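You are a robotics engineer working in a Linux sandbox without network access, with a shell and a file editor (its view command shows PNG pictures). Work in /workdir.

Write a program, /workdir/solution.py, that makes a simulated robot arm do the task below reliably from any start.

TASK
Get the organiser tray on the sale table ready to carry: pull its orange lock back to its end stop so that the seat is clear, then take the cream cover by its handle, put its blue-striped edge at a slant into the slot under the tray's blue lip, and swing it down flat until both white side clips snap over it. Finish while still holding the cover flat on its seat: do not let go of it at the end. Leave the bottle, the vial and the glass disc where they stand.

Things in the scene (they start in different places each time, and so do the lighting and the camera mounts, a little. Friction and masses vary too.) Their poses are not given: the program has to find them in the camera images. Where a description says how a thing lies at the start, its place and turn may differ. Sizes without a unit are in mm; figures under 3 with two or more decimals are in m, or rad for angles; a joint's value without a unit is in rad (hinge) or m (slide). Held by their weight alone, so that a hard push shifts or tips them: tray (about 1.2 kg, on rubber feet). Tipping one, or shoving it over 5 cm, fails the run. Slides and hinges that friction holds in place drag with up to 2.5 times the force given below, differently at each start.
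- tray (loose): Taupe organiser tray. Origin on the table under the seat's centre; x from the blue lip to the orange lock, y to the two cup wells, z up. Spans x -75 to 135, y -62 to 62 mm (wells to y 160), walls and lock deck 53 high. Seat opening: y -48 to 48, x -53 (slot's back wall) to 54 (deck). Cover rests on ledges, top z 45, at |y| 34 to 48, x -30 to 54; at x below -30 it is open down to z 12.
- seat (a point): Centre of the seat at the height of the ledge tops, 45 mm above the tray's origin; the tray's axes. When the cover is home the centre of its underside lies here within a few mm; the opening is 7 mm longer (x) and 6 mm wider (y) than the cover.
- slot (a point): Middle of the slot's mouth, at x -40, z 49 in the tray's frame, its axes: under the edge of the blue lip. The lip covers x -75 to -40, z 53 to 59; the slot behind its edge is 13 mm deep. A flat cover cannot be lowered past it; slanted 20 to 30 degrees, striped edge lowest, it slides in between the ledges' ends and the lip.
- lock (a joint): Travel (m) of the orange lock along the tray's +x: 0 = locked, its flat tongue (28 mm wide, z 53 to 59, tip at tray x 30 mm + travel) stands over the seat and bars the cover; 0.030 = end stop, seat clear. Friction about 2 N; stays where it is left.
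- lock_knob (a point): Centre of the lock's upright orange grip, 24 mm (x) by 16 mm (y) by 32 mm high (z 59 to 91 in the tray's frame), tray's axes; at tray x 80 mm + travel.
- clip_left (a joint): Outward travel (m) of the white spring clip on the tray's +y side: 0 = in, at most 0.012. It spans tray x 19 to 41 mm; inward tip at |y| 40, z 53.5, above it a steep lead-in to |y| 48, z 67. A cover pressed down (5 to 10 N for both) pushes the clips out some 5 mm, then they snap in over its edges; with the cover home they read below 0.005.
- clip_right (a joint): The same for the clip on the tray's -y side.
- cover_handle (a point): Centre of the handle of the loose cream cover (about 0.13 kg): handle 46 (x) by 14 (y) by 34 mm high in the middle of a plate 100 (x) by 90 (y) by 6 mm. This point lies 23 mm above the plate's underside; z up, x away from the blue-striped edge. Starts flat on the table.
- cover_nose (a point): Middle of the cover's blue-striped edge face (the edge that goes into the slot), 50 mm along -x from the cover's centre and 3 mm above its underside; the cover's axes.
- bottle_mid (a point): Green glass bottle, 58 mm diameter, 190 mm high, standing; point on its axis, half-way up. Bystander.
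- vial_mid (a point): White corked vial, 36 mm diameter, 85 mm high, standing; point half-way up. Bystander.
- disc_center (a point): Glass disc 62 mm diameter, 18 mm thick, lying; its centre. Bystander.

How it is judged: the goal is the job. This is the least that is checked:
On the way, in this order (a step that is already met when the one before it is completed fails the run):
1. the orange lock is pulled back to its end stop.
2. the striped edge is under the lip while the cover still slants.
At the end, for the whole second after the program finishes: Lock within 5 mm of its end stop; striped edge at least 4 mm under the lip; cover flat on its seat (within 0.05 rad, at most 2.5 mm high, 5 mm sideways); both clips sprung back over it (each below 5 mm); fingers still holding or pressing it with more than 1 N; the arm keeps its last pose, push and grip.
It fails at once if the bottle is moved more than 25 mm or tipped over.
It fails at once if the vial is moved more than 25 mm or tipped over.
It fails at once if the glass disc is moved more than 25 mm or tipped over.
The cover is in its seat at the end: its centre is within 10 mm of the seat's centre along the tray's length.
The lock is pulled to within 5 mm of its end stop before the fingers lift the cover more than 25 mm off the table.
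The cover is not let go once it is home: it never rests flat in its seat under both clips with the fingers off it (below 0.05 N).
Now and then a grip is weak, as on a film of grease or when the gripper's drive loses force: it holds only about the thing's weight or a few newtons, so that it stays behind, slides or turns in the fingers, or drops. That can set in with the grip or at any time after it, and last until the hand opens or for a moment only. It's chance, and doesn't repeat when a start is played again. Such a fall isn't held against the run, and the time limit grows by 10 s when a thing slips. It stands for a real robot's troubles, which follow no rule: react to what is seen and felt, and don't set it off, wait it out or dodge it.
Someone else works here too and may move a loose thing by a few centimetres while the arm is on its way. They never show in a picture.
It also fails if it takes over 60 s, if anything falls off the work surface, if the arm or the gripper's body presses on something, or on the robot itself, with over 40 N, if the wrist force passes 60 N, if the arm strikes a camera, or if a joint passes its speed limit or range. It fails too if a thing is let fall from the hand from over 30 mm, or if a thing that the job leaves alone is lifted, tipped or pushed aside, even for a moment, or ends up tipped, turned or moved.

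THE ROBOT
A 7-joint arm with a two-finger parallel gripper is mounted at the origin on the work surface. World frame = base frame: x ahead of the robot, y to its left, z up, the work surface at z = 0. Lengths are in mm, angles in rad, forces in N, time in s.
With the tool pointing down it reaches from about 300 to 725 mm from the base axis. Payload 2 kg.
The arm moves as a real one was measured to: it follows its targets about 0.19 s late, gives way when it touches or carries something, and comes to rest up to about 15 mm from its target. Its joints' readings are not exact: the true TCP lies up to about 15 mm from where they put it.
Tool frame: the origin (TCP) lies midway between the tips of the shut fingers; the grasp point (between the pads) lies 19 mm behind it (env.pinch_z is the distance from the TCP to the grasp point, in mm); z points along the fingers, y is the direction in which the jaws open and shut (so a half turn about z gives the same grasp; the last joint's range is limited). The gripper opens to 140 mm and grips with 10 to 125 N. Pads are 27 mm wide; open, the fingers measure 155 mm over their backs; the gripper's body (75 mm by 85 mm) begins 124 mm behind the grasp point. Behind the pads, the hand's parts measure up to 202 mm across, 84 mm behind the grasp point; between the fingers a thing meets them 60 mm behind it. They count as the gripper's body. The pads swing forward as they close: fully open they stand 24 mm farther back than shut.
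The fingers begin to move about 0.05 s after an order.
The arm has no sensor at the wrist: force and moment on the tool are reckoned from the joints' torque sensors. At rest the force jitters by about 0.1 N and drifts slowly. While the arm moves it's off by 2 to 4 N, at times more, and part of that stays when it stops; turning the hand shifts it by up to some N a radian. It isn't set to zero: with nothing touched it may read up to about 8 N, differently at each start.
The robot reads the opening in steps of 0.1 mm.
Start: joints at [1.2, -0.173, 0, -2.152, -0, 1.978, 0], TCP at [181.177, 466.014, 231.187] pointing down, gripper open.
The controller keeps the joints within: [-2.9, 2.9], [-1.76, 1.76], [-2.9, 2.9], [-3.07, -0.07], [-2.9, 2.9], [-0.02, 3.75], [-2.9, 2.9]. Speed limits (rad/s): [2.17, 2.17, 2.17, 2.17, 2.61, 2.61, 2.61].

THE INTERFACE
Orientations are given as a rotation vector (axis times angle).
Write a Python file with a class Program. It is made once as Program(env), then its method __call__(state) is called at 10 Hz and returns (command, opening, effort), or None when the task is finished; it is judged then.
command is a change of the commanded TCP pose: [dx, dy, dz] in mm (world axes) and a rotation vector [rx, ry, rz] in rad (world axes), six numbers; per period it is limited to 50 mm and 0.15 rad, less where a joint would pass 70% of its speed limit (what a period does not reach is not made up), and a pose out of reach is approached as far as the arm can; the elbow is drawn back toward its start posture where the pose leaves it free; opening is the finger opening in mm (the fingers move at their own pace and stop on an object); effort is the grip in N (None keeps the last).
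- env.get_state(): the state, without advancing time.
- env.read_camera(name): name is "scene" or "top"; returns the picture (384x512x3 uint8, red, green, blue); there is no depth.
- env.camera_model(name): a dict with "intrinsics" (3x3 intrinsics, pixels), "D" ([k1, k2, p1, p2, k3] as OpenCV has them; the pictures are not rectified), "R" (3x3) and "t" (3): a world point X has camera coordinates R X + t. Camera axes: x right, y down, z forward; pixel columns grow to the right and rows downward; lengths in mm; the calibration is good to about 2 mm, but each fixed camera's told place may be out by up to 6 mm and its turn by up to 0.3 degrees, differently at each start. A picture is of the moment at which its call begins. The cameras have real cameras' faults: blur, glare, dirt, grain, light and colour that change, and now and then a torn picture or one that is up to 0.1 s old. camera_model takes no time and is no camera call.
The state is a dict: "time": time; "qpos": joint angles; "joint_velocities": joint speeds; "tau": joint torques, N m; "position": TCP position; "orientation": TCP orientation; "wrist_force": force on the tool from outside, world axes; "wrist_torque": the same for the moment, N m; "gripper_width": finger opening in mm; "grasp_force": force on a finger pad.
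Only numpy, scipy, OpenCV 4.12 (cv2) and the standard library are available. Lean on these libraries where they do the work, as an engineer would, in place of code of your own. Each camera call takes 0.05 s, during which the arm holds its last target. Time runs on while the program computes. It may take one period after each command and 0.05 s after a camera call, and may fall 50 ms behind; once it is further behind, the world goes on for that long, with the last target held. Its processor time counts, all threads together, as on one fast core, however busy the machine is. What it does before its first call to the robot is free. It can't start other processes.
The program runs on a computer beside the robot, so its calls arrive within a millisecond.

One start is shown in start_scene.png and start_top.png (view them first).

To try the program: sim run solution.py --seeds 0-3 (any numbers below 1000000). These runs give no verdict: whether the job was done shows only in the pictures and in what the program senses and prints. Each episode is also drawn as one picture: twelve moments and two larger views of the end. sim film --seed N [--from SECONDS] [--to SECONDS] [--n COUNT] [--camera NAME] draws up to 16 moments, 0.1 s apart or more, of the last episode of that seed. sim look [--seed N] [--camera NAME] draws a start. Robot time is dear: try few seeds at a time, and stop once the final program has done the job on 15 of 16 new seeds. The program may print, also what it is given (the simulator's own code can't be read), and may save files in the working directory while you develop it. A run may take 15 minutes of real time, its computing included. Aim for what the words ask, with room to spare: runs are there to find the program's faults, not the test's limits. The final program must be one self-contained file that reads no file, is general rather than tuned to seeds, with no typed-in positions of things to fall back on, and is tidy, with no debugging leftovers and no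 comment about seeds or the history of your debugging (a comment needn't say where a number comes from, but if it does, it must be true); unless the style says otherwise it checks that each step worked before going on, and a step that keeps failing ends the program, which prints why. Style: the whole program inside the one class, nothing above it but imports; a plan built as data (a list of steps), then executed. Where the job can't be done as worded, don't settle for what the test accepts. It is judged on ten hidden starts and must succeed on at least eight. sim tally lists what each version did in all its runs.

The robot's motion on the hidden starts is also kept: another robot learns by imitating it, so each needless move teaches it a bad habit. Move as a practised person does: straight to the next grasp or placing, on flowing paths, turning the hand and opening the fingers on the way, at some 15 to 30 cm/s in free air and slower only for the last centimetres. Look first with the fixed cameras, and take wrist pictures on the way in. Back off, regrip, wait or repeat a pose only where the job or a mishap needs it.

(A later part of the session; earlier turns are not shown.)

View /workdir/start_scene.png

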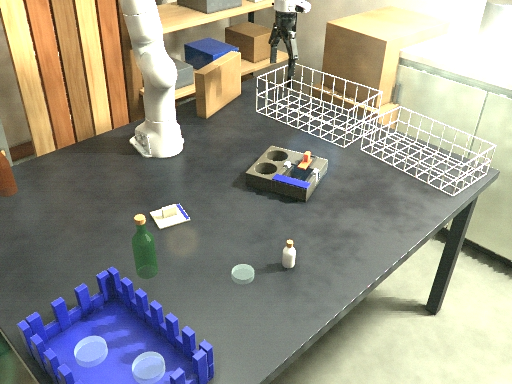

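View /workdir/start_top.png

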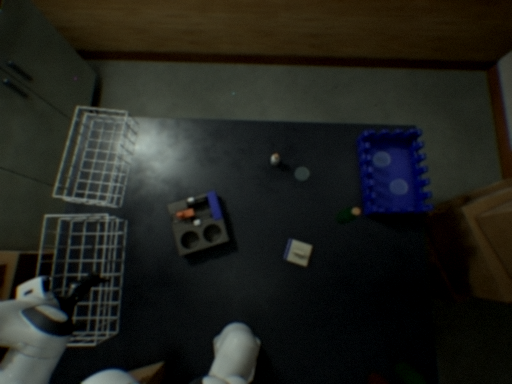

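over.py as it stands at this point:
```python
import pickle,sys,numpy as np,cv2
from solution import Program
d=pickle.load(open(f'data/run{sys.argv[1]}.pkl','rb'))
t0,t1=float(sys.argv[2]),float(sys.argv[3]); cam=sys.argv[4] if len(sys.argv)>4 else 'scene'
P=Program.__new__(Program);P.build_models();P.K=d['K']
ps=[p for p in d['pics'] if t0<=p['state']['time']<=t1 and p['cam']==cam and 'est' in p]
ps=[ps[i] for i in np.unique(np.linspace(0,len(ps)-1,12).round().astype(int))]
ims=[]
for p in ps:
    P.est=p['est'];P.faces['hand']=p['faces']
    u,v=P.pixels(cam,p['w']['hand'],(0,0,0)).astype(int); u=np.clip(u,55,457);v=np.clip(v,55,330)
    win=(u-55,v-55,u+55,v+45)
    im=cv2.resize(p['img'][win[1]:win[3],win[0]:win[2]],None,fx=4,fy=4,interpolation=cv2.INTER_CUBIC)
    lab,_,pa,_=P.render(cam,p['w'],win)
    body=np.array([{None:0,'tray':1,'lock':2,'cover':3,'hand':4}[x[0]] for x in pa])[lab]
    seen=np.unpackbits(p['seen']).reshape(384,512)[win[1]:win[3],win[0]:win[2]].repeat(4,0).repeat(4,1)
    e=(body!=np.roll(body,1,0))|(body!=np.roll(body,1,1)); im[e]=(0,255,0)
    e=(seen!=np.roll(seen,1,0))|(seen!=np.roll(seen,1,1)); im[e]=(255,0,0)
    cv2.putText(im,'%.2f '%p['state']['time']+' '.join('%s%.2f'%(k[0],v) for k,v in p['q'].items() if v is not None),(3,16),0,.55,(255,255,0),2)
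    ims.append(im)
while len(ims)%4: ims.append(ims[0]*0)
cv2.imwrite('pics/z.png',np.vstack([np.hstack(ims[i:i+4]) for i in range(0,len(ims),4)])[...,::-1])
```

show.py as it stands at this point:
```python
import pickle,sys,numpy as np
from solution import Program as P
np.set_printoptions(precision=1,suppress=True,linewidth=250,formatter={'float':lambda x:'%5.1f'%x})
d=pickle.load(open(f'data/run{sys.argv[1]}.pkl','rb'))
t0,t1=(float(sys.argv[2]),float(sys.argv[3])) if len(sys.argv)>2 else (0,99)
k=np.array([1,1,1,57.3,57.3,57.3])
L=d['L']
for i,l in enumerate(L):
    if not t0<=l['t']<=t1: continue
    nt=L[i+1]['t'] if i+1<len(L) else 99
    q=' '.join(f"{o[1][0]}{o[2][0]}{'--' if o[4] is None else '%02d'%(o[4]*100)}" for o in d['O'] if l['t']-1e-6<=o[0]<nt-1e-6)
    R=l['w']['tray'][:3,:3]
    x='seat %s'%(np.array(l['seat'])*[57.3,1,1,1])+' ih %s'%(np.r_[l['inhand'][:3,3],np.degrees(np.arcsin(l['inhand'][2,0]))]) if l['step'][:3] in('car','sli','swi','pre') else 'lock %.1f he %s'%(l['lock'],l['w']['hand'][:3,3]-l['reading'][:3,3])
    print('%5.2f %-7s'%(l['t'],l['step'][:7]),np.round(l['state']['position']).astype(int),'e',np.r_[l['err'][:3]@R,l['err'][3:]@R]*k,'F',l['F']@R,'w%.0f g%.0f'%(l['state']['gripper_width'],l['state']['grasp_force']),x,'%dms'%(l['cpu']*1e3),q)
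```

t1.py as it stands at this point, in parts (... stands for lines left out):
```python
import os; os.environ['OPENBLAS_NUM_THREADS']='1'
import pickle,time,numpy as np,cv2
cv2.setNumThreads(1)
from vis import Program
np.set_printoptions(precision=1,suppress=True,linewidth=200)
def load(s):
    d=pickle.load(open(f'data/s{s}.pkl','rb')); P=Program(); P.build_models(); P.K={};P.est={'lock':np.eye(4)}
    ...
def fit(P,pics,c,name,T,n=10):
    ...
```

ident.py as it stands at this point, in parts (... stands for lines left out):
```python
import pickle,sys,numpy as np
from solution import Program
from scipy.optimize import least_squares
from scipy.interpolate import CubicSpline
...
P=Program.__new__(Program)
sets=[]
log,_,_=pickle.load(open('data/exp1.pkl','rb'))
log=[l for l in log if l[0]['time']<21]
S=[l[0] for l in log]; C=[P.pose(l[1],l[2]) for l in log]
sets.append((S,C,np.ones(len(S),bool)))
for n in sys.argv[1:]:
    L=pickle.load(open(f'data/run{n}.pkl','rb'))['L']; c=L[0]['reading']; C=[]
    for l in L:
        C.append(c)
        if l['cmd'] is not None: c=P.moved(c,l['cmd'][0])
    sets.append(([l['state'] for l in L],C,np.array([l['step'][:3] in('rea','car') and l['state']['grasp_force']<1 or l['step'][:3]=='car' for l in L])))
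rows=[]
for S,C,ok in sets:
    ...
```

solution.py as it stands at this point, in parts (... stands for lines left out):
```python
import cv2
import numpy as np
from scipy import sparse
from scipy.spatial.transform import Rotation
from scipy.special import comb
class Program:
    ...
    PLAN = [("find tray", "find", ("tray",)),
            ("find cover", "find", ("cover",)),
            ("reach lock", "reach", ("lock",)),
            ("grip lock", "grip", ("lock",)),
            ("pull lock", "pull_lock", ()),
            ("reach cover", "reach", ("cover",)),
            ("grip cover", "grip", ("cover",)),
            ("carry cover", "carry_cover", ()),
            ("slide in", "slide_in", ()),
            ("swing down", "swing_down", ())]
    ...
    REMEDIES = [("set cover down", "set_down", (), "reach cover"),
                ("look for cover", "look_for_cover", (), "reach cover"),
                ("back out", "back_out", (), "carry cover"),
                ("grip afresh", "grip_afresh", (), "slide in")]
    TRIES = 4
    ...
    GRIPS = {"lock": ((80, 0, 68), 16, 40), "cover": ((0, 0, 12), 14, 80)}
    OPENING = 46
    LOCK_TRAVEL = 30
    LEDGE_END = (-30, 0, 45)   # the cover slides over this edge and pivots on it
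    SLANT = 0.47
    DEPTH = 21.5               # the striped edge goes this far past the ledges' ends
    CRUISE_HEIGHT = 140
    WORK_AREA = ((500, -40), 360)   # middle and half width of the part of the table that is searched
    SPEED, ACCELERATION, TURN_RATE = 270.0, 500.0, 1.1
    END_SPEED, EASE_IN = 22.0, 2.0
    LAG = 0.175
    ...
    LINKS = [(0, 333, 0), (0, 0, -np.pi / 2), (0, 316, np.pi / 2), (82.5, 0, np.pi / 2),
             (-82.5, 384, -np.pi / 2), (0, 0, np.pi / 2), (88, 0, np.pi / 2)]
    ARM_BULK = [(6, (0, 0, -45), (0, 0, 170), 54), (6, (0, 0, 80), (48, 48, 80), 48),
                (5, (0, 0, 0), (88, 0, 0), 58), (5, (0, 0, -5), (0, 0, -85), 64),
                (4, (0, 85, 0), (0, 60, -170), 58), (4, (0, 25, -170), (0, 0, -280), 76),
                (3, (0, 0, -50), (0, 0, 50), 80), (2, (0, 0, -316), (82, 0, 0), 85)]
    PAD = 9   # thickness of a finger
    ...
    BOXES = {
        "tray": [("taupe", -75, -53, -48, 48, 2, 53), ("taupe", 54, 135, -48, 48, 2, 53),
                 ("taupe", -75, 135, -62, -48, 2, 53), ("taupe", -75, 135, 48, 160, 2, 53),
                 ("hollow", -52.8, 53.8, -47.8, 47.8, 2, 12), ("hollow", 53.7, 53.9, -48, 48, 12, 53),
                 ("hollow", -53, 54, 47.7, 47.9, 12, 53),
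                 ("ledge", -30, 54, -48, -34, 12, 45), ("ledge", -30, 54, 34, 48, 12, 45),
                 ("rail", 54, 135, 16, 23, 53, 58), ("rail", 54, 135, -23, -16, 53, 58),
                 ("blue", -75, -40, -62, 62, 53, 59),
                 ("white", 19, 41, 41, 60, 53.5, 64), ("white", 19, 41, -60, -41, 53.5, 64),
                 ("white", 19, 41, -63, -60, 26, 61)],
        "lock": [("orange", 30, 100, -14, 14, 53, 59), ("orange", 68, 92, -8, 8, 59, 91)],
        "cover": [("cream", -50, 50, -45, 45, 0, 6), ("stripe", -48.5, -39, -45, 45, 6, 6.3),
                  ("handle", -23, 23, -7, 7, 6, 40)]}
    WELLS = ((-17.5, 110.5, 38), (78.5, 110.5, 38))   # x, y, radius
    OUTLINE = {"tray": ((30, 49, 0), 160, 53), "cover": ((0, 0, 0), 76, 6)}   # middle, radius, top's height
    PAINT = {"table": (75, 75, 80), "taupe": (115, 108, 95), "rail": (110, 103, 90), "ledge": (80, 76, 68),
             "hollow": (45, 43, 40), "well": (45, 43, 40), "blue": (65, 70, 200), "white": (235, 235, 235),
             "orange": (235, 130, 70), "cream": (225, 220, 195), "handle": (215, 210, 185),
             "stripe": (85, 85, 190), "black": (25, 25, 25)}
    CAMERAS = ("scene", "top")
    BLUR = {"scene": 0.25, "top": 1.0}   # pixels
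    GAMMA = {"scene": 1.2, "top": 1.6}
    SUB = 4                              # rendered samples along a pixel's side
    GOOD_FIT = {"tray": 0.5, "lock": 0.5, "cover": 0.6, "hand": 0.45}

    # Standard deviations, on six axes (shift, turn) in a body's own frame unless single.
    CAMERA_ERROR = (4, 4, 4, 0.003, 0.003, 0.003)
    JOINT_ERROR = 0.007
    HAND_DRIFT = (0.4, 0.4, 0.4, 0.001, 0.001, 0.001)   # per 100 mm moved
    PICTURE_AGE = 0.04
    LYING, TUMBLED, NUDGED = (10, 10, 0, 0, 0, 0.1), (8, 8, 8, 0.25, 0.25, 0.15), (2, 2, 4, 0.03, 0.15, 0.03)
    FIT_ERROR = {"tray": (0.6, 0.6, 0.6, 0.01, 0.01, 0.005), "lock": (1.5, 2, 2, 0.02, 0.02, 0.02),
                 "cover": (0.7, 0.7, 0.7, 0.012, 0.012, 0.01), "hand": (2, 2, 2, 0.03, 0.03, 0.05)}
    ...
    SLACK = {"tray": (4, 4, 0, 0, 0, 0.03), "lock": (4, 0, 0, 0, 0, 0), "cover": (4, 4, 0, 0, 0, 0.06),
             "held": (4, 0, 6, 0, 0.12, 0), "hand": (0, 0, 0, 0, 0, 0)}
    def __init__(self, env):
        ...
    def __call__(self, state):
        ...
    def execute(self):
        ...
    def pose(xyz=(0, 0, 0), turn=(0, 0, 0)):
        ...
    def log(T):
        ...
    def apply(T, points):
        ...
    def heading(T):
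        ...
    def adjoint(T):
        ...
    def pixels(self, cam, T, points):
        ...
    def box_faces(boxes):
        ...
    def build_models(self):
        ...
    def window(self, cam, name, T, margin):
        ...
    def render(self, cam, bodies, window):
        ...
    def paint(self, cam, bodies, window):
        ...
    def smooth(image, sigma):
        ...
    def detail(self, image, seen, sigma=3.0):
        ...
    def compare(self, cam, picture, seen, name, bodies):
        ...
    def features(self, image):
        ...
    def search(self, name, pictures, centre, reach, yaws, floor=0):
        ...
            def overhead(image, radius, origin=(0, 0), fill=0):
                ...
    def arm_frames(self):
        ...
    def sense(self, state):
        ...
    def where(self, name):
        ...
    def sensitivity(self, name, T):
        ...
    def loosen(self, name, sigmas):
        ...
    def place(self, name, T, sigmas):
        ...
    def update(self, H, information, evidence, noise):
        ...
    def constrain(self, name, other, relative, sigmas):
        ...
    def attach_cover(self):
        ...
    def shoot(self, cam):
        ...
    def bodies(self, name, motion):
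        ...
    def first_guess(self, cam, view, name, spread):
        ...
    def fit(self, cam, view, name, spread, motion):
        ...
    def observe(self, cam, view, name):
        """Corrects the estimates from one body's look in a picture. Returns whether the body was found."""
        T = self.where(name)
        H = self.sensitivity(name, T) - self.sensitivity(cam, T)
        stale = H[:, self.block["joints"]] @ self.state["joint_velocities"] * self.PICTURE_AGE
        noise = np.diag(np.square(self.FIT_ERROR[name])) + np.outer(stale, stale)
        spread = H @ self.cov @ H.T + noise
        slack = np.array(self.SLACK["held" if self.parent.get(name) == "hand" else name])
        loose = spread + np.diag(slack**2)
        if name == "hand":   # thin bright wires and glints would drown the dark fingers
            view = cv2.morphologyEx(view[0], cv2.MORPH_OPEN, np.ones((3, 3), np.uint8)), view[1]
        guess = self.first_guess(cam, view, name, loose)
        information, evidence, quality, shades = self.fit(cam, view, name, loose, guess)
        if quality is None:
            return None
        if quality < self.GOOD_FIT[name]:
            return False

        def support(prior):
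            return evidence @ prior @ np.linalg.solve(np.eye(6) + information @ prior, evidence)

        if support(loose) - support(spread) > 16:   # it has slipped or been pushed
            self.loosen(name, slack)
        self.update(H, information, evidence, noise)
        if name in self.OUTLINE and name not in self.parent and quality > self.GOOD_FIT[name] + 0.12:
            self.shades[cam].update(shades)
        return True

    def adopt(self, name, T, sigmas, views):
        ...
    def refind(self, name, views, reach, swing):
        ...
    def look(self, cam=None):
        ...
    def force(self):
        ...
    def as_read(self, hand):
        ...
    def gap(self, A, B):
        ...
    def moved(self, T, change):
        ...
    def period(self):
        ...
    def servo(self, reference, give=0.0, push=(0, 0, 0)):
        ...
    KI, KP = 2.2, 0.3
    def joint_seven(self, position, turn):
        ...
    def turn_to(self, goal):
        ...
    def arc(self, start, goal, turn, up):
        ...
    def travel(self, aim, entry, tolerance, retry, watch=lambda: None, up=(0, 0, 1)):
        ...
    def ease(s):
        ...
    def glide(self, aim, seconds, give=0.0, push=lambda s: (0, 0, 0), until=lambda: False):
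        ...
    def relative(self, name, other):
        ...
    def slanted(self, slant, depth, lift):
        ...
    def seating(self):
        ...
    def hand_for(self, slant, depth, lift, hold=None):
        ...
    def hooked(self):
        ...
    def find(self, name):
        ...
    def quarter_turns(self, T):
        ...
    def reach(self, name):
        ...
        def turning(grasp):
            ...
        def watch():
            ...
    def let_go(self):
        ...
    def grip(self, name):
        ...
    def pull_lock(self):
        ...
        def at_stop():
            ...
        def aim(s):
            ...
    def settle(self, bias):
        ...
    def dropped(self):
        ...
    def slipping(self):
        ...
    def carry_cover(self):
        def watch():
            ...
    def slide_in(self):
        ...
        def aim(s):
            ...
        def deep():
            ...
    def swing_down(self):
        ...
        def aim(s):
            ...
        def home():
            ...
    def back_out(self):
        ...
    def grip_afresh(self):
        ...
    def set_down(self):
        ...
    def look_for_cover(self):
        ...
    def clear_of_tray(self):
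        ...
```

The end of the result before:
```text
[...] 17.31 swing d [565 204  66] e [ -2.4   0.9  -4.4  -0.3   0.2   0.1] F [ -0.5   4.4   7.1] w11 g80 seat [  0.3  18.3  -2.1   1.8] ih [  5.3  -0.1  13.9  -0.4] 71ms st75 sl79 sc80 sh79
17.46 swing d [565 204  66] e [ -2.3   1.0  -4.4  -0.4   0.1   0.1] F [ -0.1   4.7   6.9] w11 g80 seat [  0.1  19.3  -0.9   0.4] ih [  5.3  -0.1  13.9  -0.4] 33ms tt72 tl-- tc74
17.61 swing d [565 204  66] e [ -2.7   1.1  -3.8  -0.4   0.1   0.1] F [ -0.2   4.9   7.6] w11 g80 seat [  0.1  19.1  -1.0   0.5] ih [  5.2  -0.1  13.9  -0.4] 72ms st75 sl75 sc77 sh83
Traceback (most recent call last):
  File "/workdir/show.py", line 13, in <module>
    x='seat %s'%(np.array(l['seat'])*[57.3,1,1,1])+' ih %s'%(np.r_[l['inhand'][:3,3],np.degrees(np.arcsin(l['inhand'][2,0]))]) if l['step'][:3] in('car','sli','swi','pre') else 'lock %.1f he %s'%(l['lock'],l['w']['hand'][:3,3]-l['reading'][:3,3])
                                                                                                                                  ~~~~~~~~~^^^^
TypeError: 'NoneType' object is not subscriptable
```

```bash
cd /workdir; sed -i "s/^    if not t0<=/    l['step']=l['step'] or 'pre-end'\n    if not t0<=/" show.py; python3 show.py 3 0 6| cut -c1-225; python3 over.py 3 1 6; cp pics/z.png pics/z3.png; python3 over.py 2 4 7.2;  cp pics/z.png pics/z2.png; python3 over.py 2 14 19
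```

View /workdir/pics/z3.png

View /workdir/pics/z2.png

View /workdir/pics/z.png

```text
 0.00 reach l [181 465 230] e [ -0.0   0.0  -0.0   0.0  -0.0  -0.0] F [  0.0   0.0   0.0] w140 g0 lock 0.0 he [  0.0   0.0   0.0] 764ms tt88 st75 tt88 st74 tc96 sc93 tc96 sc91
 0.91 reach l [181 465 230] e [ -0.4  -0.3   0.0  -0.0  -0.0   0.0] F [  0.0   0.0   0.0] w130 g0 lock 2.7 he [ -4.2  -3.5  -5.1] 85ms st80 sl68 sc89 sh70
 1.06 reach l [187 461 229] e [ -4.9  -3.2   1.7  -0.2  -0.1   0.4] F [  0.0   0.0   0.0] w93 g0 lock 2.7 he [ -4.3  -3.5  -5.1] 3ms 
 1.16 reach l [197 452 227] e [ -8.6  -4.8   3.1  -0.4  -0.3   0.5] F [  0.0   0.0   0.0] w68 g0 lock 3.4 he [ -4.1  -2.8  -4.9] 71ms st78 sl69 sc92 sh55
 1.31 reach l [224 430 226] e [ -6.9  -0.3   3.2  -0.6  -0.4   0.7] F [  0.0   0.0   0.0] w46 g0 lock 3.4 he [ -4.2  -2.6  -4.8] 4ms 
 1.41 reach l [244 411 225] e [ -4.2   2.1   1.4  -0.5  -0.5   0.6] F [  0.0   0.0   0.0] w46 g0 lock 3.6 he [ -4.2  -2.4  -4.8] 42ms tt89 tl90 tc96
 1.56 reach l [276 376 223] e [  2.4   3.9  -1.7  -0.7  -0.5   0.9] F [  0.0   0.0   0.0] w46 g0 lock 3.6 he [ -4.3  -2.1  -4.7] 3ms 
 1.66 reach l [294 357 221] e [  4.3   3.0  -3.3  -0.5  -0.3   0.7] F [  0.0   0.0   0.0] w46 g0 lock 3.8 he [ -4.7  -1.0  -5.0] 74ms st80 sl67 sc91 sh80
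 1.81 reach l [320 328 212] e [  4.7  -0.2  -2.8  -0.4   0.2   0.7] F [  0.0   0.0   0.0] w46 g0 lock 3.8 he [ -4.8  -0.7  -5.0] 3ms 
 1.91 reach l [336 312 206] e [  2.7  -2.8  -2.0  -0.2   0.3   0.3] F [  0.0   0.0   0.0] w46 g0 lock 4.0 he [ -5.0  -0.4  -5.1] 63ms st78 sl67 sc92 sh66
 2.06 reach l [362 285 197] e [  1.4  -6.2  -1.8  -0.1   0.7   0.2] F [  0.0   0.0   0.0] w46 g0 lock 4.0 he [ -5.1  -0.1  -5.1] 4ms 
 2.16 reach l [379 269 192] e [  0.0  -7.5  -2.8   0.1   0.9  -0.0] F [  0.0   0.0   0.0] w46 g0 lock 3.9 he [ -5.2   0.1  -5.3] 45ms tt90 tl89 tc96
 2.31 reach l [407 240 180] e [  0.9  -8.4  -1.2   0.2   1.0   0.1] F [  0.0   0.0   0.0] w46 g0 lock 4.1 he [ -5.7   0.6  -5.7] 69ms st78 sl67 sc93 sh63
 2.46 reach l [435 212 169] e [  4.1  -6.0   0.5   0.4   0.5  -0.2] F [  0.0   0.0   0.0] w46 g0 lock 4.2 he [ -6.2   1.1  -6.2] 67ms st77 sl67 sc93 sh73
 2.61 reach l [465 185 157] e [  4.6  -4.3  -0.2   0.6  -0.2  -0.4] F [  0.0   0.0   0.0] w46 g0 lock 4.2 he [ -6.2   1.4  -6.3] 46ms tt91 tl88 tc93
 2.76 reach l [491 163 145] e [  3.8  -2.6  -0.7   0.4  -0.4  -0.3] F [  0.0   0.0   0.0] w46 g0 lock 4.2 he [ -8.0   3.0  -8.2] 74ms st79 sl69 sc90 sh85
 2.91 reach l [509 150 132] e [  1.4  -0.9  -0.4   0.1  -0.4  -0.2] F [  0.0   0.0   0.0] w46 g0 lock 4.3 he [ -9.8   4.5 -10.0] 78ms st78 sl69 sc91 sh89
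 3.06 reach l [522 140 119] e [ -0.1   0.6   0.9  -0.2  -0.4  -0.2] F [  0.0   0.0   0.0] w46 g0 lock 4.5 he [ -9.9   4.6 -10.2] 40ms tt92 tl88 tc95
 3.21 reach l [530 131 109] e [  1.1   1.8   2.6  -0.3  -0.5  -0.2] F [ -0.8  -0.4   0.4] w46 g0 lock 4.6 he [-10.9   5.5 -11.3] 85ms st78 sl72 sc91 sh79
 3.36 reach l [533 127 104] e [  2.6   2.2   3.8  -0.4  -0.6  -0.3] F [ -0.7   0.8   0.2] w46 g0 lock 4.6 he [-11.6   6.2 -12.7] 69ms st77 sl74 sc90 sh81
 3.51 reach l [535 128 103] e [ -0.0   3.2  -0.8  -0.1  -0.3  -0.3] F [ -0.7   0.8   0.9] w46 g0 lock 4.7 he [-11.7   6.3 -12.8] 46ms tt91 tl90 tc95
 3.66 reach l [538 127  99] e [ -1.7   3.9  -4.5   0.0  -0.1  -0.2] F [ -0.6   1.2   0.7] w46 g0 lock 4.7 he [-12.6   7.0 -14.3] 74ms st79 sl79 sc91 sh80
 3.81 reach l [538 127  96] e [ -2.0   4.2  -6.8   0.1   0.0  -0.2] F [  0.0   0.0   0.0] w46 g4 lock 4.8 he [-13.7   7.8 -15.5] 69ms st79 sl80 sc92 sh78
 3.96 reach l [538 127  96] e [ -2.7   3.3 -10.2  -0.0   0.3  -0.1] F [  0.0   0.0   0.0] w46 g5 lock 4.8 he [-13.7   7.8 -15.6] 39ms tt88 tl90 tc94
 4.11 reach l [538 127  96] e [ -3.3   3.0  -4.4  -0.0   0.4  -0.1] F [ -0.0  -0.4  -5.2] w46 g3 lock 4.8 he [-14.5   8.5 -16.6] 66ms st79 sl81 sc91 sh78
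 4.26 reach l [539 127  98] e [ -3.3   3.9  11.1   0.2   0.5  -0.0] F [ -0.0  -3.3 -11.0] w46 g0 lock 4.9 he [-15.3   9.2 -17.8] 66ms st80 sl79 sc91 sh80
 4.41 reach l [542 126 103] e [ -2.9   6.0  17.4   0.7   0.7  -0.1] F [ -0.4  -2.3 -11.4] w46 g0 lock 4.9 he [-15.2   9.4 -17.9] 37ms tt88 tl75 tc93
 4.56 reach l [543 124 113] e [ -2.4   5.8  13.6   0.9   0.6  -0.5] F [ -0.5  -2.7 -10.6] w46 g0 lock 4.9 he [-15.0   9.6 -18.2] 68ms st76 sl73 sc91 sh78
 4.71 reach l [543 121 119] e [ -1.8   4.3   1.5   0.9   0.7  -0.6] F [  0.0  -2.7 -10.0] w46 g0 lock 4.9 he [-15.5  10.5 -19.2] 72ms st78 sl71 sc92 sh75
 4.86 reach l [541 120 117] e [ -1.2   1.9  -8.0   0.6   0.6  -0.4] F [  0.5  -3.1  -9.6] w46 g0 lock 4.9 he [-15.5  10.4 -19.2] 45ms tt90 tl72 tc95
 5.01 reach l [537 119 111] e [ -1.1  -3.0  -9.7  -0.1   0.4  -0.3] F [  0.1  -3.0 -10.1] w46 g0 lock 4.9 he [-16.6  11.1 -20.2] 79ms st79 sl75 sc91 sh83
 5.16 reach l [532 117 102] e [  0.2  -8.0  -6.1  -1.0   0.1  -0.1] F [ -0.2  -3.7 -10.7] w46 g0 lock 4.8 he [-17.6  11.6 -21.0] 81ms st80 sl79 sc91 sh84
 5.31 grip lo [533 115  93] e [  1.4  -9.7  -6.6  -1.2  -0.3  -0.1] F [  0.5  -3.8 -10.9] w46 g0 lock 4.8 he [-17.9  11.5 -21.1] 38ms tt90 tl-- tc95
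 5.46 grip lo [537 113  87] e [  1.5  -6.6  -2.9  -0.9  -0.4  -0.0] F [ -0.1  -3.8 -10.9] w36 g0 lock 4.8 he [-18.1  11.6 -21.2] 2ms 
 5.56 grip lo [540 112  86] e [  1.5  -4.1  -1.6  -0.5  -0.4   0.0] F [ -0.2  -4.2 -10.7] w11 g0 lock 4.8 he [-18.1  11.7 -21.3] 2ms 
 5.66 grip lo [542 113  85] e [  1.4  -2.0  -0.8  -0.3  -0.3   0.1] F [ -0.2  -4.2 -11.0] w0 g0 lock 4.8 he [-18.2  11.8 -21.4] 1ms 
 5.76 reach l [543 113  85] e [  1.2   0.9   4.8  -0.1  -0.3   0.1] F [ -0.3  -4.4 -10.4] w0 g0 lock 4.8 he [-18.2  11.9 -21.4] 3ms 
 5.86 reach l [543 113  84] e [  0.8   1.1   4.9  -0.1  -0.2   0.0] F [ -0.5  -4.4 -10.7] w10 g0 lock 4.8 he [-18.2  12.0 -21.5] 3ms 
 5.96 reach l [543 114  84] e [  0.6   1.1   5.0  -0.1  -0.1   0.0] F [  0.0   0.0   0.0] w35 g1 lock 4.9 he [-18.7  12.5 -22.1] 65ms st80 sl78 sc91 sh84
```

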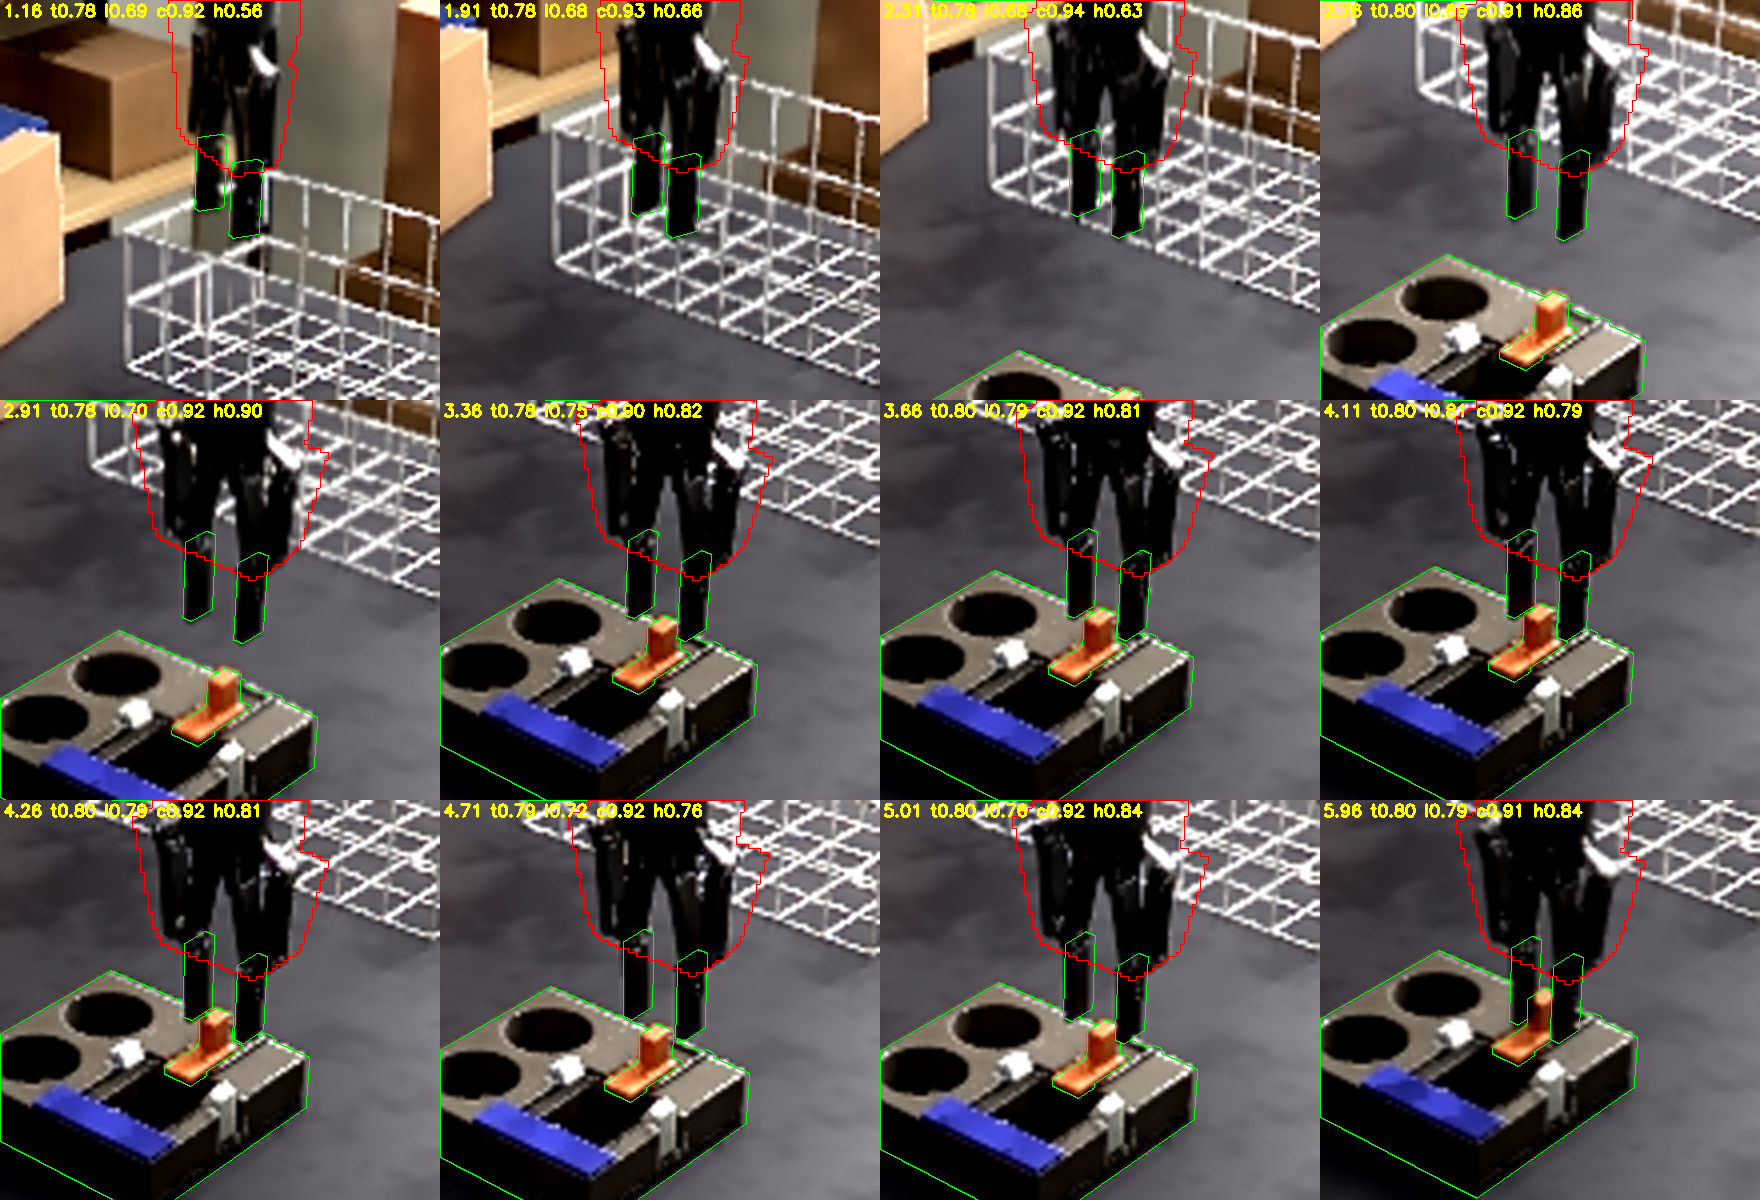

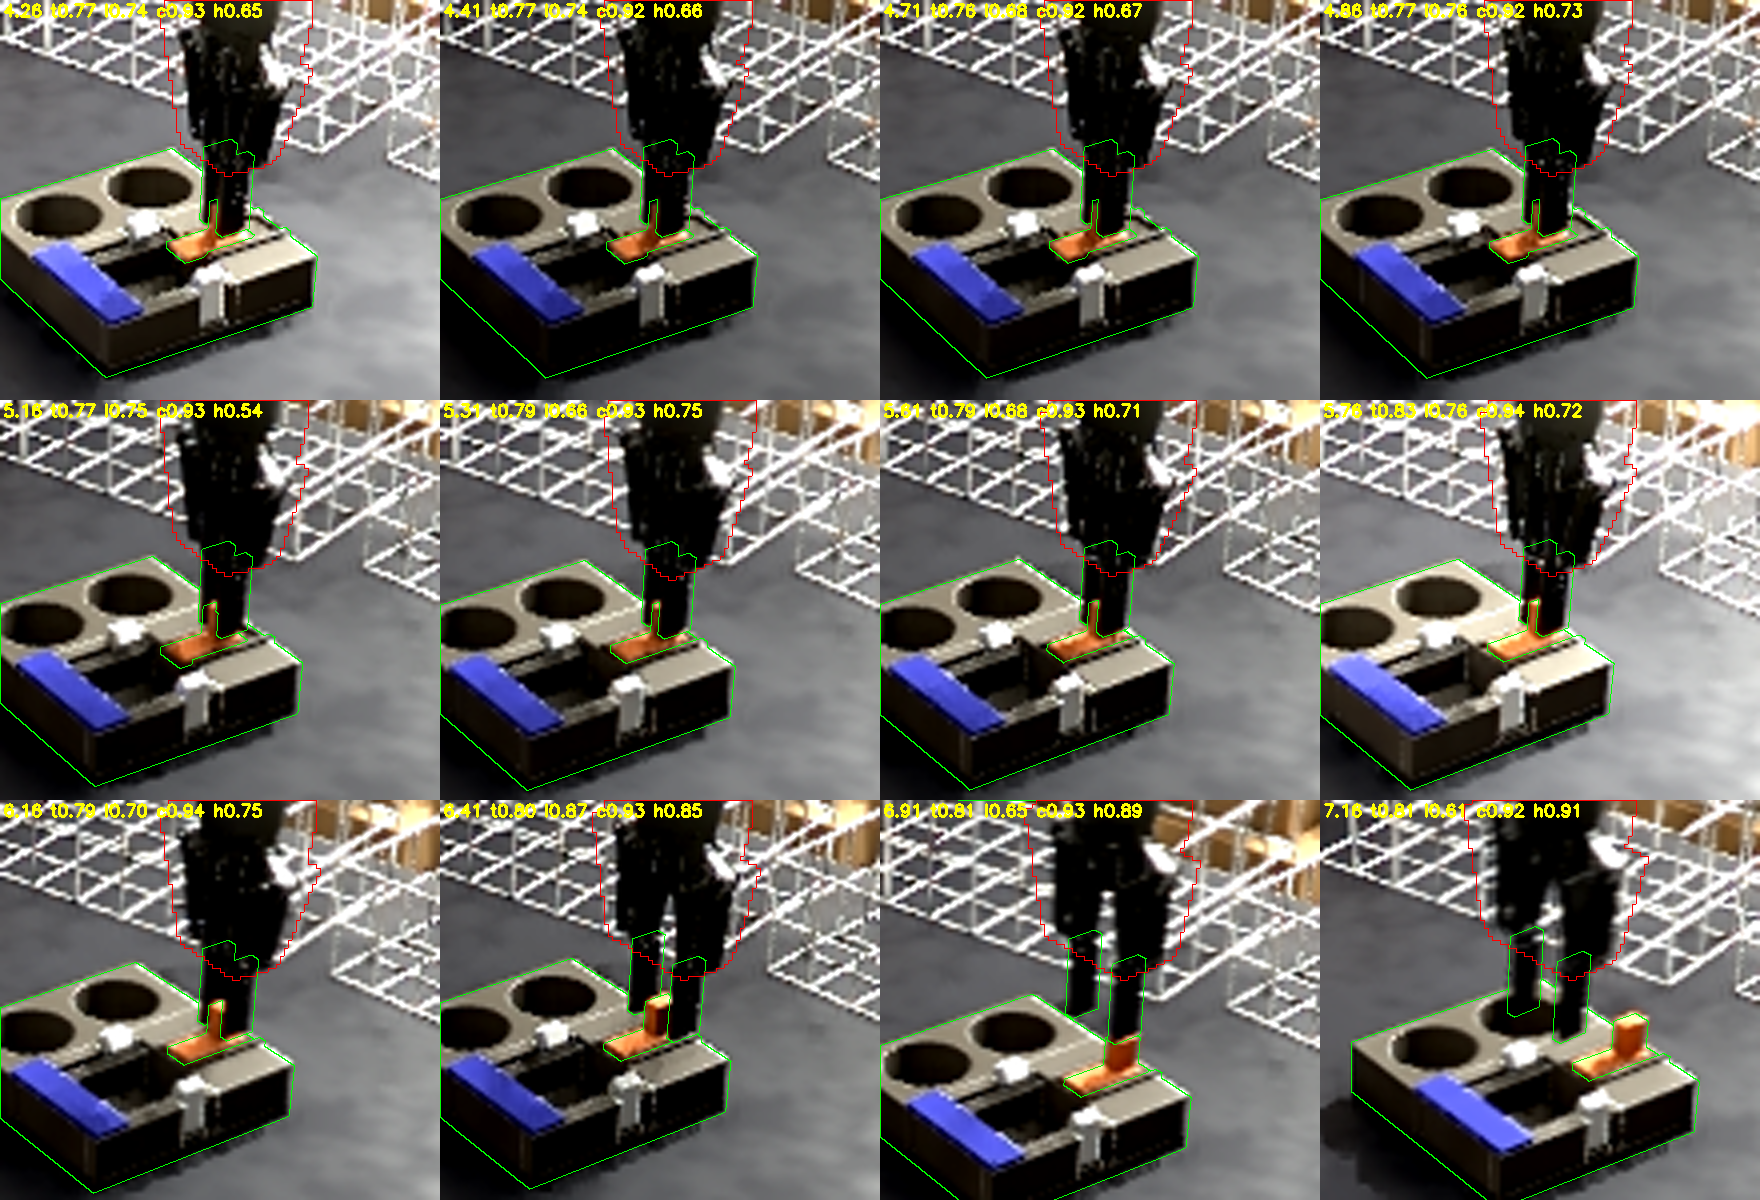

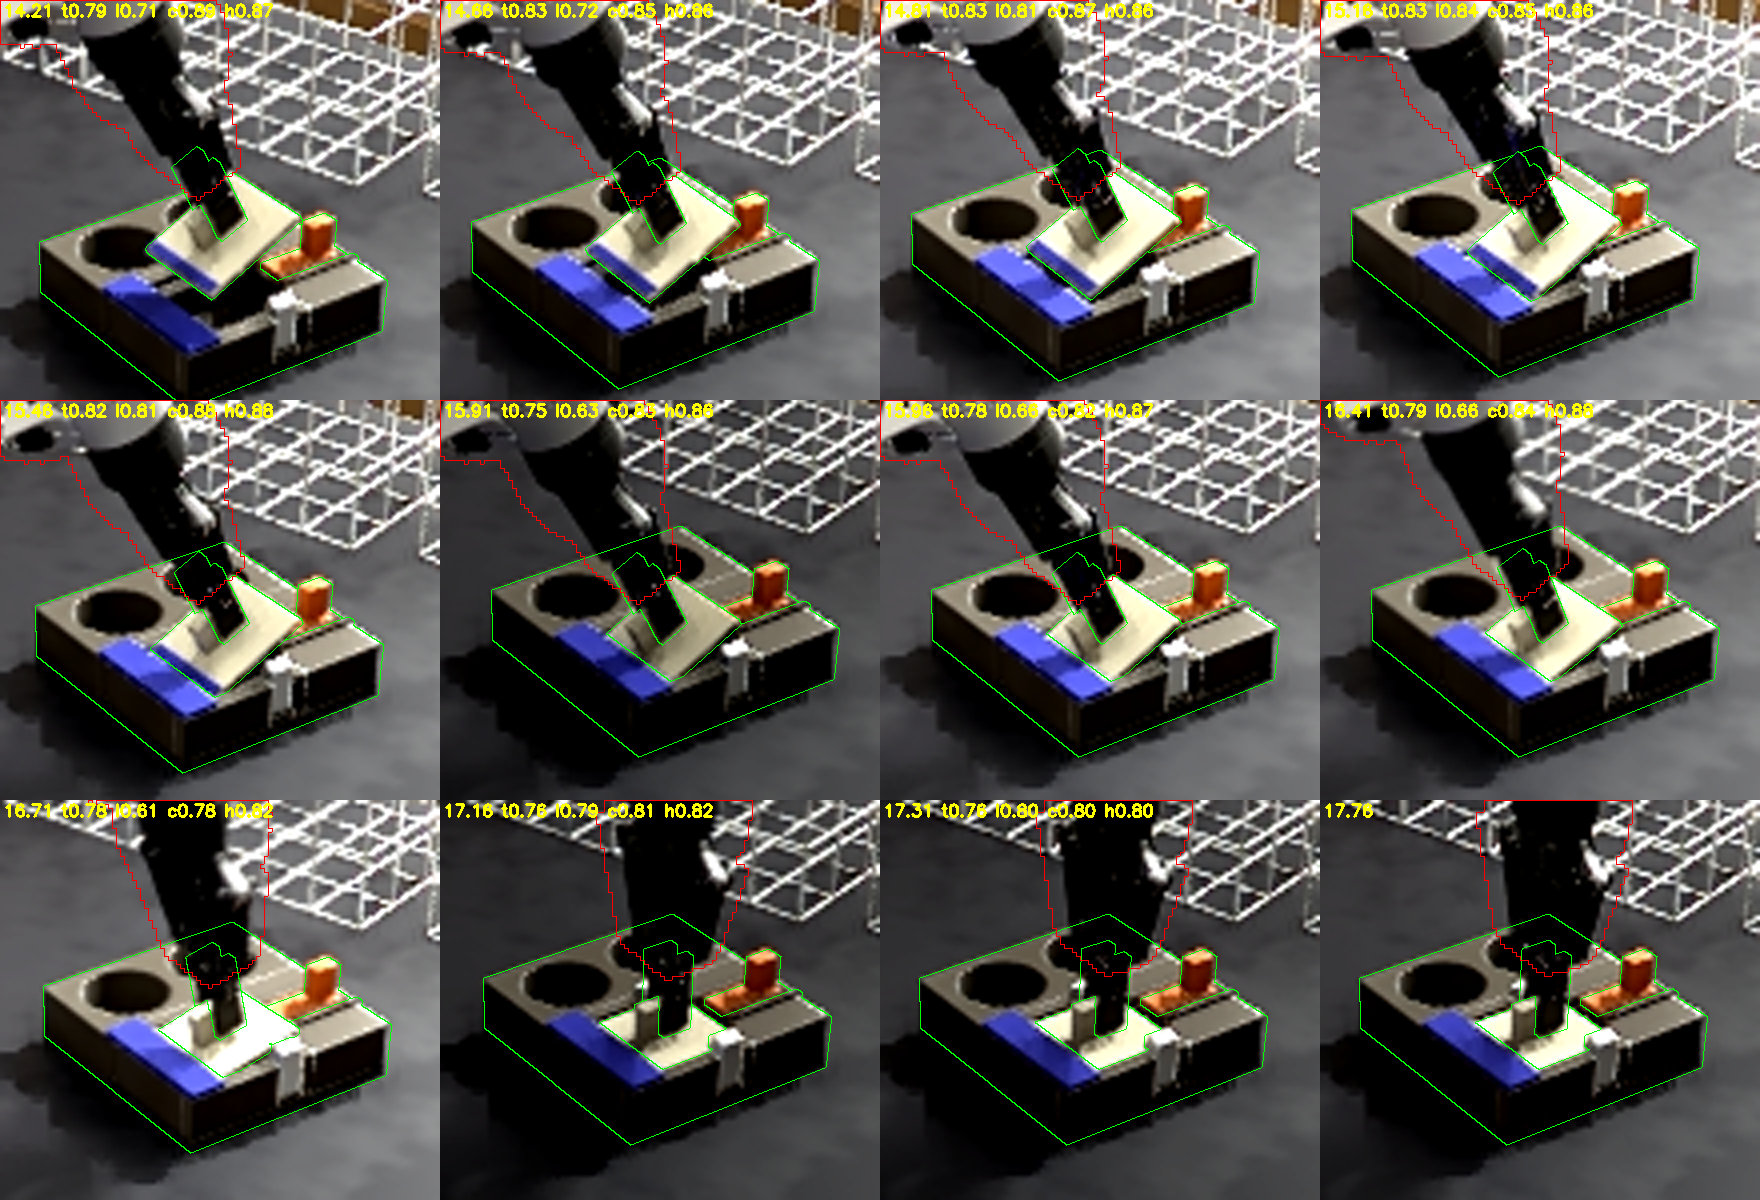

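```bash
cd /workdir; python3 - <<'E'
s=open('solution.py').read()
def rep(a,b,n=1):
    global s
    assert s.count(a)>=1,a
    s=s.replace(a,b)
rep("CAMERA_ERROR = (4, 4, 4, 0.003, 0.003, 0.003)","CAMERA_ERROR = (6, 6, 3, 0, 0, 0)   # near the things, a small turn looks like a shift")
rep('''        self.update(H, information, evidence, noise)
''','''        # Apparent size, and the thin pads' tilt, are too easily biased by the light to be believed.
        ray = np.r_[self.apply(np.linalg.inv(T), self.est[cam][:3, 3]), 0, 0, 0]
        noise += 0.05 * np.outer(ray, ray) + np.diag([0, 0, 0, 1, 1, 1]) * (name == "hand")
        self.update(H, information, evidence, noise)
''')
open('solution.py','w').write(s)
E
cat > replay.py <<'E'
import os; os.environ['OPENBLAS_NUM_THREADS']='1'
import pickle,numpy as np,sys
from solution import Program
np.set_printoptions(precision=1,suppress=True,linewidth=200)
def mk(n,**kw):
    d=pickle.load(open(f'data/run{n}.pkl','rb'))
    class E:
        i=0
        def get_state(s): return d['pics'][s.i]['state']
        def camera_model(s,c): return d['cams'][c]
        def read_camera(s,c): p=d['pics'][s.i]; assert p['cam']==c; s.i+=1; return p['img']
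    P=type('Q',(Program,),kw)(E()); st=d['pics'][0]['state']; P.reading=P.pose(st['position'],st['orientation'])
    for n in('tray','cover'): list(P.find(n))
    return P,d
if __name__=='__main__':
  for n in sys.argv[1:]:
    P,d=mk(n); print('seed',n)
    while P.env.i<len(d['pics'])-1 and d['pics'][P.env.i]['state']['time']<float(os.environ.get('T',6)):
        p=d['pics'][P.env.i]; P.look(p['cam']); x=''
        if p['cam']=='top':
            P.env.i-=1; v=P.shoot('top'); C=np.diag([6,6,0.1,0,0,0])**2.
            L,ev,q,_=P.fit('top',v,'hand',C,np.zeros(6))
            if q: S=C@np.linalg.inv(np.eye(6)+L@C); x=f"top hand q {q:.2f} d {P.where('hand')[:3,:3]@(S@ev)[:3]} sd {np.sqrt(np.diag(S))[:2]}"
        H=P.sensitivity('hand',P.where('lock')@P.pose((80,0,68)))-P.sensitivity('lock',P.where('lock')@P.pose((80,0,68)))
        print('%.2f'%p['state']['time'],p['step'],P.where('hand')[:3,3]-P.reading[:3,3],P.relative('hand','lock')[:3,3],np.sqrt(np.diag(H@P.cov@H.T))[:3],x)
E
T=5 python3 replay.py 2 3; python3 - <<'E'
import pickle,numpy as np,cv2
from solution import Program
d=pickle.load(open('data/run2.pkl','rb'));P=Program.__new__(Program);P.K=d['K'];rows=[]
for t0,t1 in((1,2.6),(8,12)):
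  row=[]
  for c in('scene','top'):
    acc=[]
    for p in d['pics']:
        if p['cam']==c and t0<p['state']['time']<t1:
            P.est=p['est'];X,Y=np.meshgrid(np.arange(0,170,.2),np.arange(50,-50,-.2))
            uv=P.pixels(c,p['w']['tray'],np.dstack([X,Y,X*0+59])).astype('f4'); acc.append(cv2.remap(p['img'],uv[...,0],uv[...,1],cv2.INTER_CUBIC))
    im=np.mean(acc,0).astype('uint8')
    for x in range(0,170,10):
        cv2.putText(im,str(x),(x*5-8,12),0,.4,(255,255,0))
        for y in(-14,0,14): cv2.circle(im,(x*5,250+y*5),1,(0,255,0),-1)
    row.append(im)
  rows.append(np.hstack(row))
cv2.imwrite('pics/z.png',np.vstack(rows)[...,::-1])
E
```

View /workdir/pics/z.png

```text
seed 2
0.86 reach lock [0. 0. 0.] [168.6 417.4 230.3] [9.1 6.3 5.3] 
1.11 reach lock [0. 0. 0.] [164.5 396.4 228.9] [8.9 6.3 5.4] 
1.36 reach lock [0. 0. 0.] [151.1 336.3 225.3] [8.6 6.3 5.5] top hand q 0.22 d [ 0.2  3.5 -0. ] sd [3.  2.3]
1.61 reach lock [-1.4 -0.9 -1.3] [128.9 270.  216.7] [5.5 5.7 3.9] 
1.86 reach lock [-1.7 -0.  -0.7] [116.1 212.2 200.7] [4.8 5.5 3.6] 
2.11 reach lock [-1.7  0.2 -0.7] [102.9 148.3 179.6] [4.7 5.5 3.5] 
2.26 reach lock [-1.7  0.2 -0.7] [ 95.4 107.2 168.6] [4.1 5.3 3.4] 
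2.41 reach lock [-1.5 -0.2 -0.7] [ 89.7  71.2 157.6] [3.8 5.2 3.3] 
2.56 reach lock [-1.5 -0.2 -0.7] [ 84.9  39.4 144.6] [3.9 5.2 3.4] 
2.71 reach lock [-1.6 -0.  -0.7] [ 80.7  15.7 130.3] [3.6 5.1 3.3] 
2.86 reach lock [-1.9  0.5 -0.5] [ 78.2   1.3 116.2] [3.5 4.9 3.3] 
3.01 reach lock [-2.   0.5 -0.5] [ 76.9  -6.3 104.3] [3.5 4.9 3.3] 
3.16 reach lock [-2.   0.5 -0.5] [ 76.2  -8.8 100.2] [3.4 4.6 3.1] 
3.31 reach lock [-2.   0.5 -0.5] [ 77.2 -10.9  99.2] [3.3 4.5 3.1] 
3.46 reach lock [-2.   0.5 -0.5] [ 76.7 -14.   95.4] [3.3 4.5 3.1] 
3.61 reach lock [-2.3  0.9 -0.3] [ 74.6 -15.7  89.4] [3.3 4.5 3.1] 
3.76 reach lock [-2.2  0.8 -0.3] [ 72.6 -15.6  81.9] [3.3 4.5 3.1] 
3.91 reach lock [-2.3  0.7 -0.3] [ 72.1 -14.2  76.4] [3.3 4.5 3.1] 
4.26 pull lock [-2.2  0.5 -0.4] [72.4 -5.4 75.5] [3.3 4.5 3.1] 
4.41 pull lock [-2.1  0.4 -0.4] [72.3 -5.4 75.4] [3.3 4.5 3.1] 
4.56 pull lock [-2.1  0.4 -0.4] [72.5 -5.5 75.4] [3.3 4.4 3.1] 
4.71 pull lock [-2.   0.2 -0.5] [72.4 -5.6 75.5] [3.2 4.4 3.1] 
4.86 pull lock [-2.   0.1 -0.6] [73.7 -5.6 75.5] [3.2 4.4 3.1] 
seed 3
0.91 reach lock [-4.2 -2.9 -3.9] [421.1 322.2 226.3] [6.6 5.  3.9] 
1.16 reach lock [-4.3 -2.7 -3.9] [406.5 306.3 223. ] [6.2 4.8 3.8] 
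1.41 reach lock [-4.4 -2.3 -3.8] [363.3 262.1 221.5] [6.  4.5 3.5] top hand q 0.46 d [-2.7 -1.4  0.1] sd [2.9 1.4]
1.66 reach lock [-4.7 -1.5 -3.7] [306.9 215.5 216.8] [5.3 4.1 3.2] 
1.91 reach lock [-4.9 -0.9 -3.6] [260.5 175.9 202.4] [4.9 3.7 3. ] 
2.16 reach lock [-5.1 -0.3 -3.5] [215.2 135.2 188.3] [4.8 3.5 2.7] 
2.31 reach lock [-5.1  0.  -3.4] [185.3 108.5 176.8] [4.4 3.3 2.6] 
2.46 reach lock [-5.2  0.3 -3.3] [156.4  82.  165.3] [4.1 3.2 2.5] 
2.61 reach lock [-5.2  0.7 -3.4] [127.9  53.7 153.7] [4.2 3.1 2.4] 
2.76 reach lock [-5.2  1.  -3.4] [105.3  29.7 141.7] [3.9 3.  2.4] 
2.91 reach lock [-5.2  1.2 -3.4] [ 90.9  12.3 129. ] [3.7 3.  2.4] 
3.06 reach lock [-5.3  1.3 -3.5] [ 80.5  -0.  115.8] [3.8 3.  2.4] 
3.21 reach lock [-5.3  1.3 -3.4] [ 71.3  -7.9 105.1] [3.6 2.9 2.4] 
3.36 reach lock [-5.3  1.4 -3.4] [ 67.3 -10.3 100.6] [3.4 2.8 2.4] 
3.51 reach lock [-5.3  1.4 -3.4] [ 67.9 -12.9  99.4] [3.4 2.8 2.4] 
3.66 reach lock [-5.2  1.4 -3.5] [ 67.1 -15.4  95.7] [3.4 2.7 2.4] 
3.81 reach lock [-5.1  1.3 -3.5] [ 66.6 -16.4  92.3] [3.3 2.7 2.4] 
3.96 reach lock [-5.1  1.4 -3.4] [ 66.3 -16.2  92.2] [3.3 2.7 2.4] 
4.11 reach lock [-5.   1.3 -3.4] [ 66.1 -16.4  92.5] [3.3 2.6 2.4] 
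4.26 reach lock [-4.9  1.3 -3.4] [ 65.9 -17.4  94.8] [3.2 2.6 2.4] 
4.41 reach lock [-4.9  1.3 -3.3] [ 65.3 -19.9 100.1] [3.3 2.6 2.4] 
4.56 reach lock [-4.8  1.3 -3.4] [ 62.7 -21.  109.5] [3.2 2.6 2.4] 
4.71 reach lock [-4.8  1.4 -3.4] [ 60.4 -20.8 115.8] [3.2 2.6 2.4] 
4.86 reach lock [-4.7  1.5 -3.3] [ 59.2 -18.8 114. ] [3.2 2.6 2.4]
```

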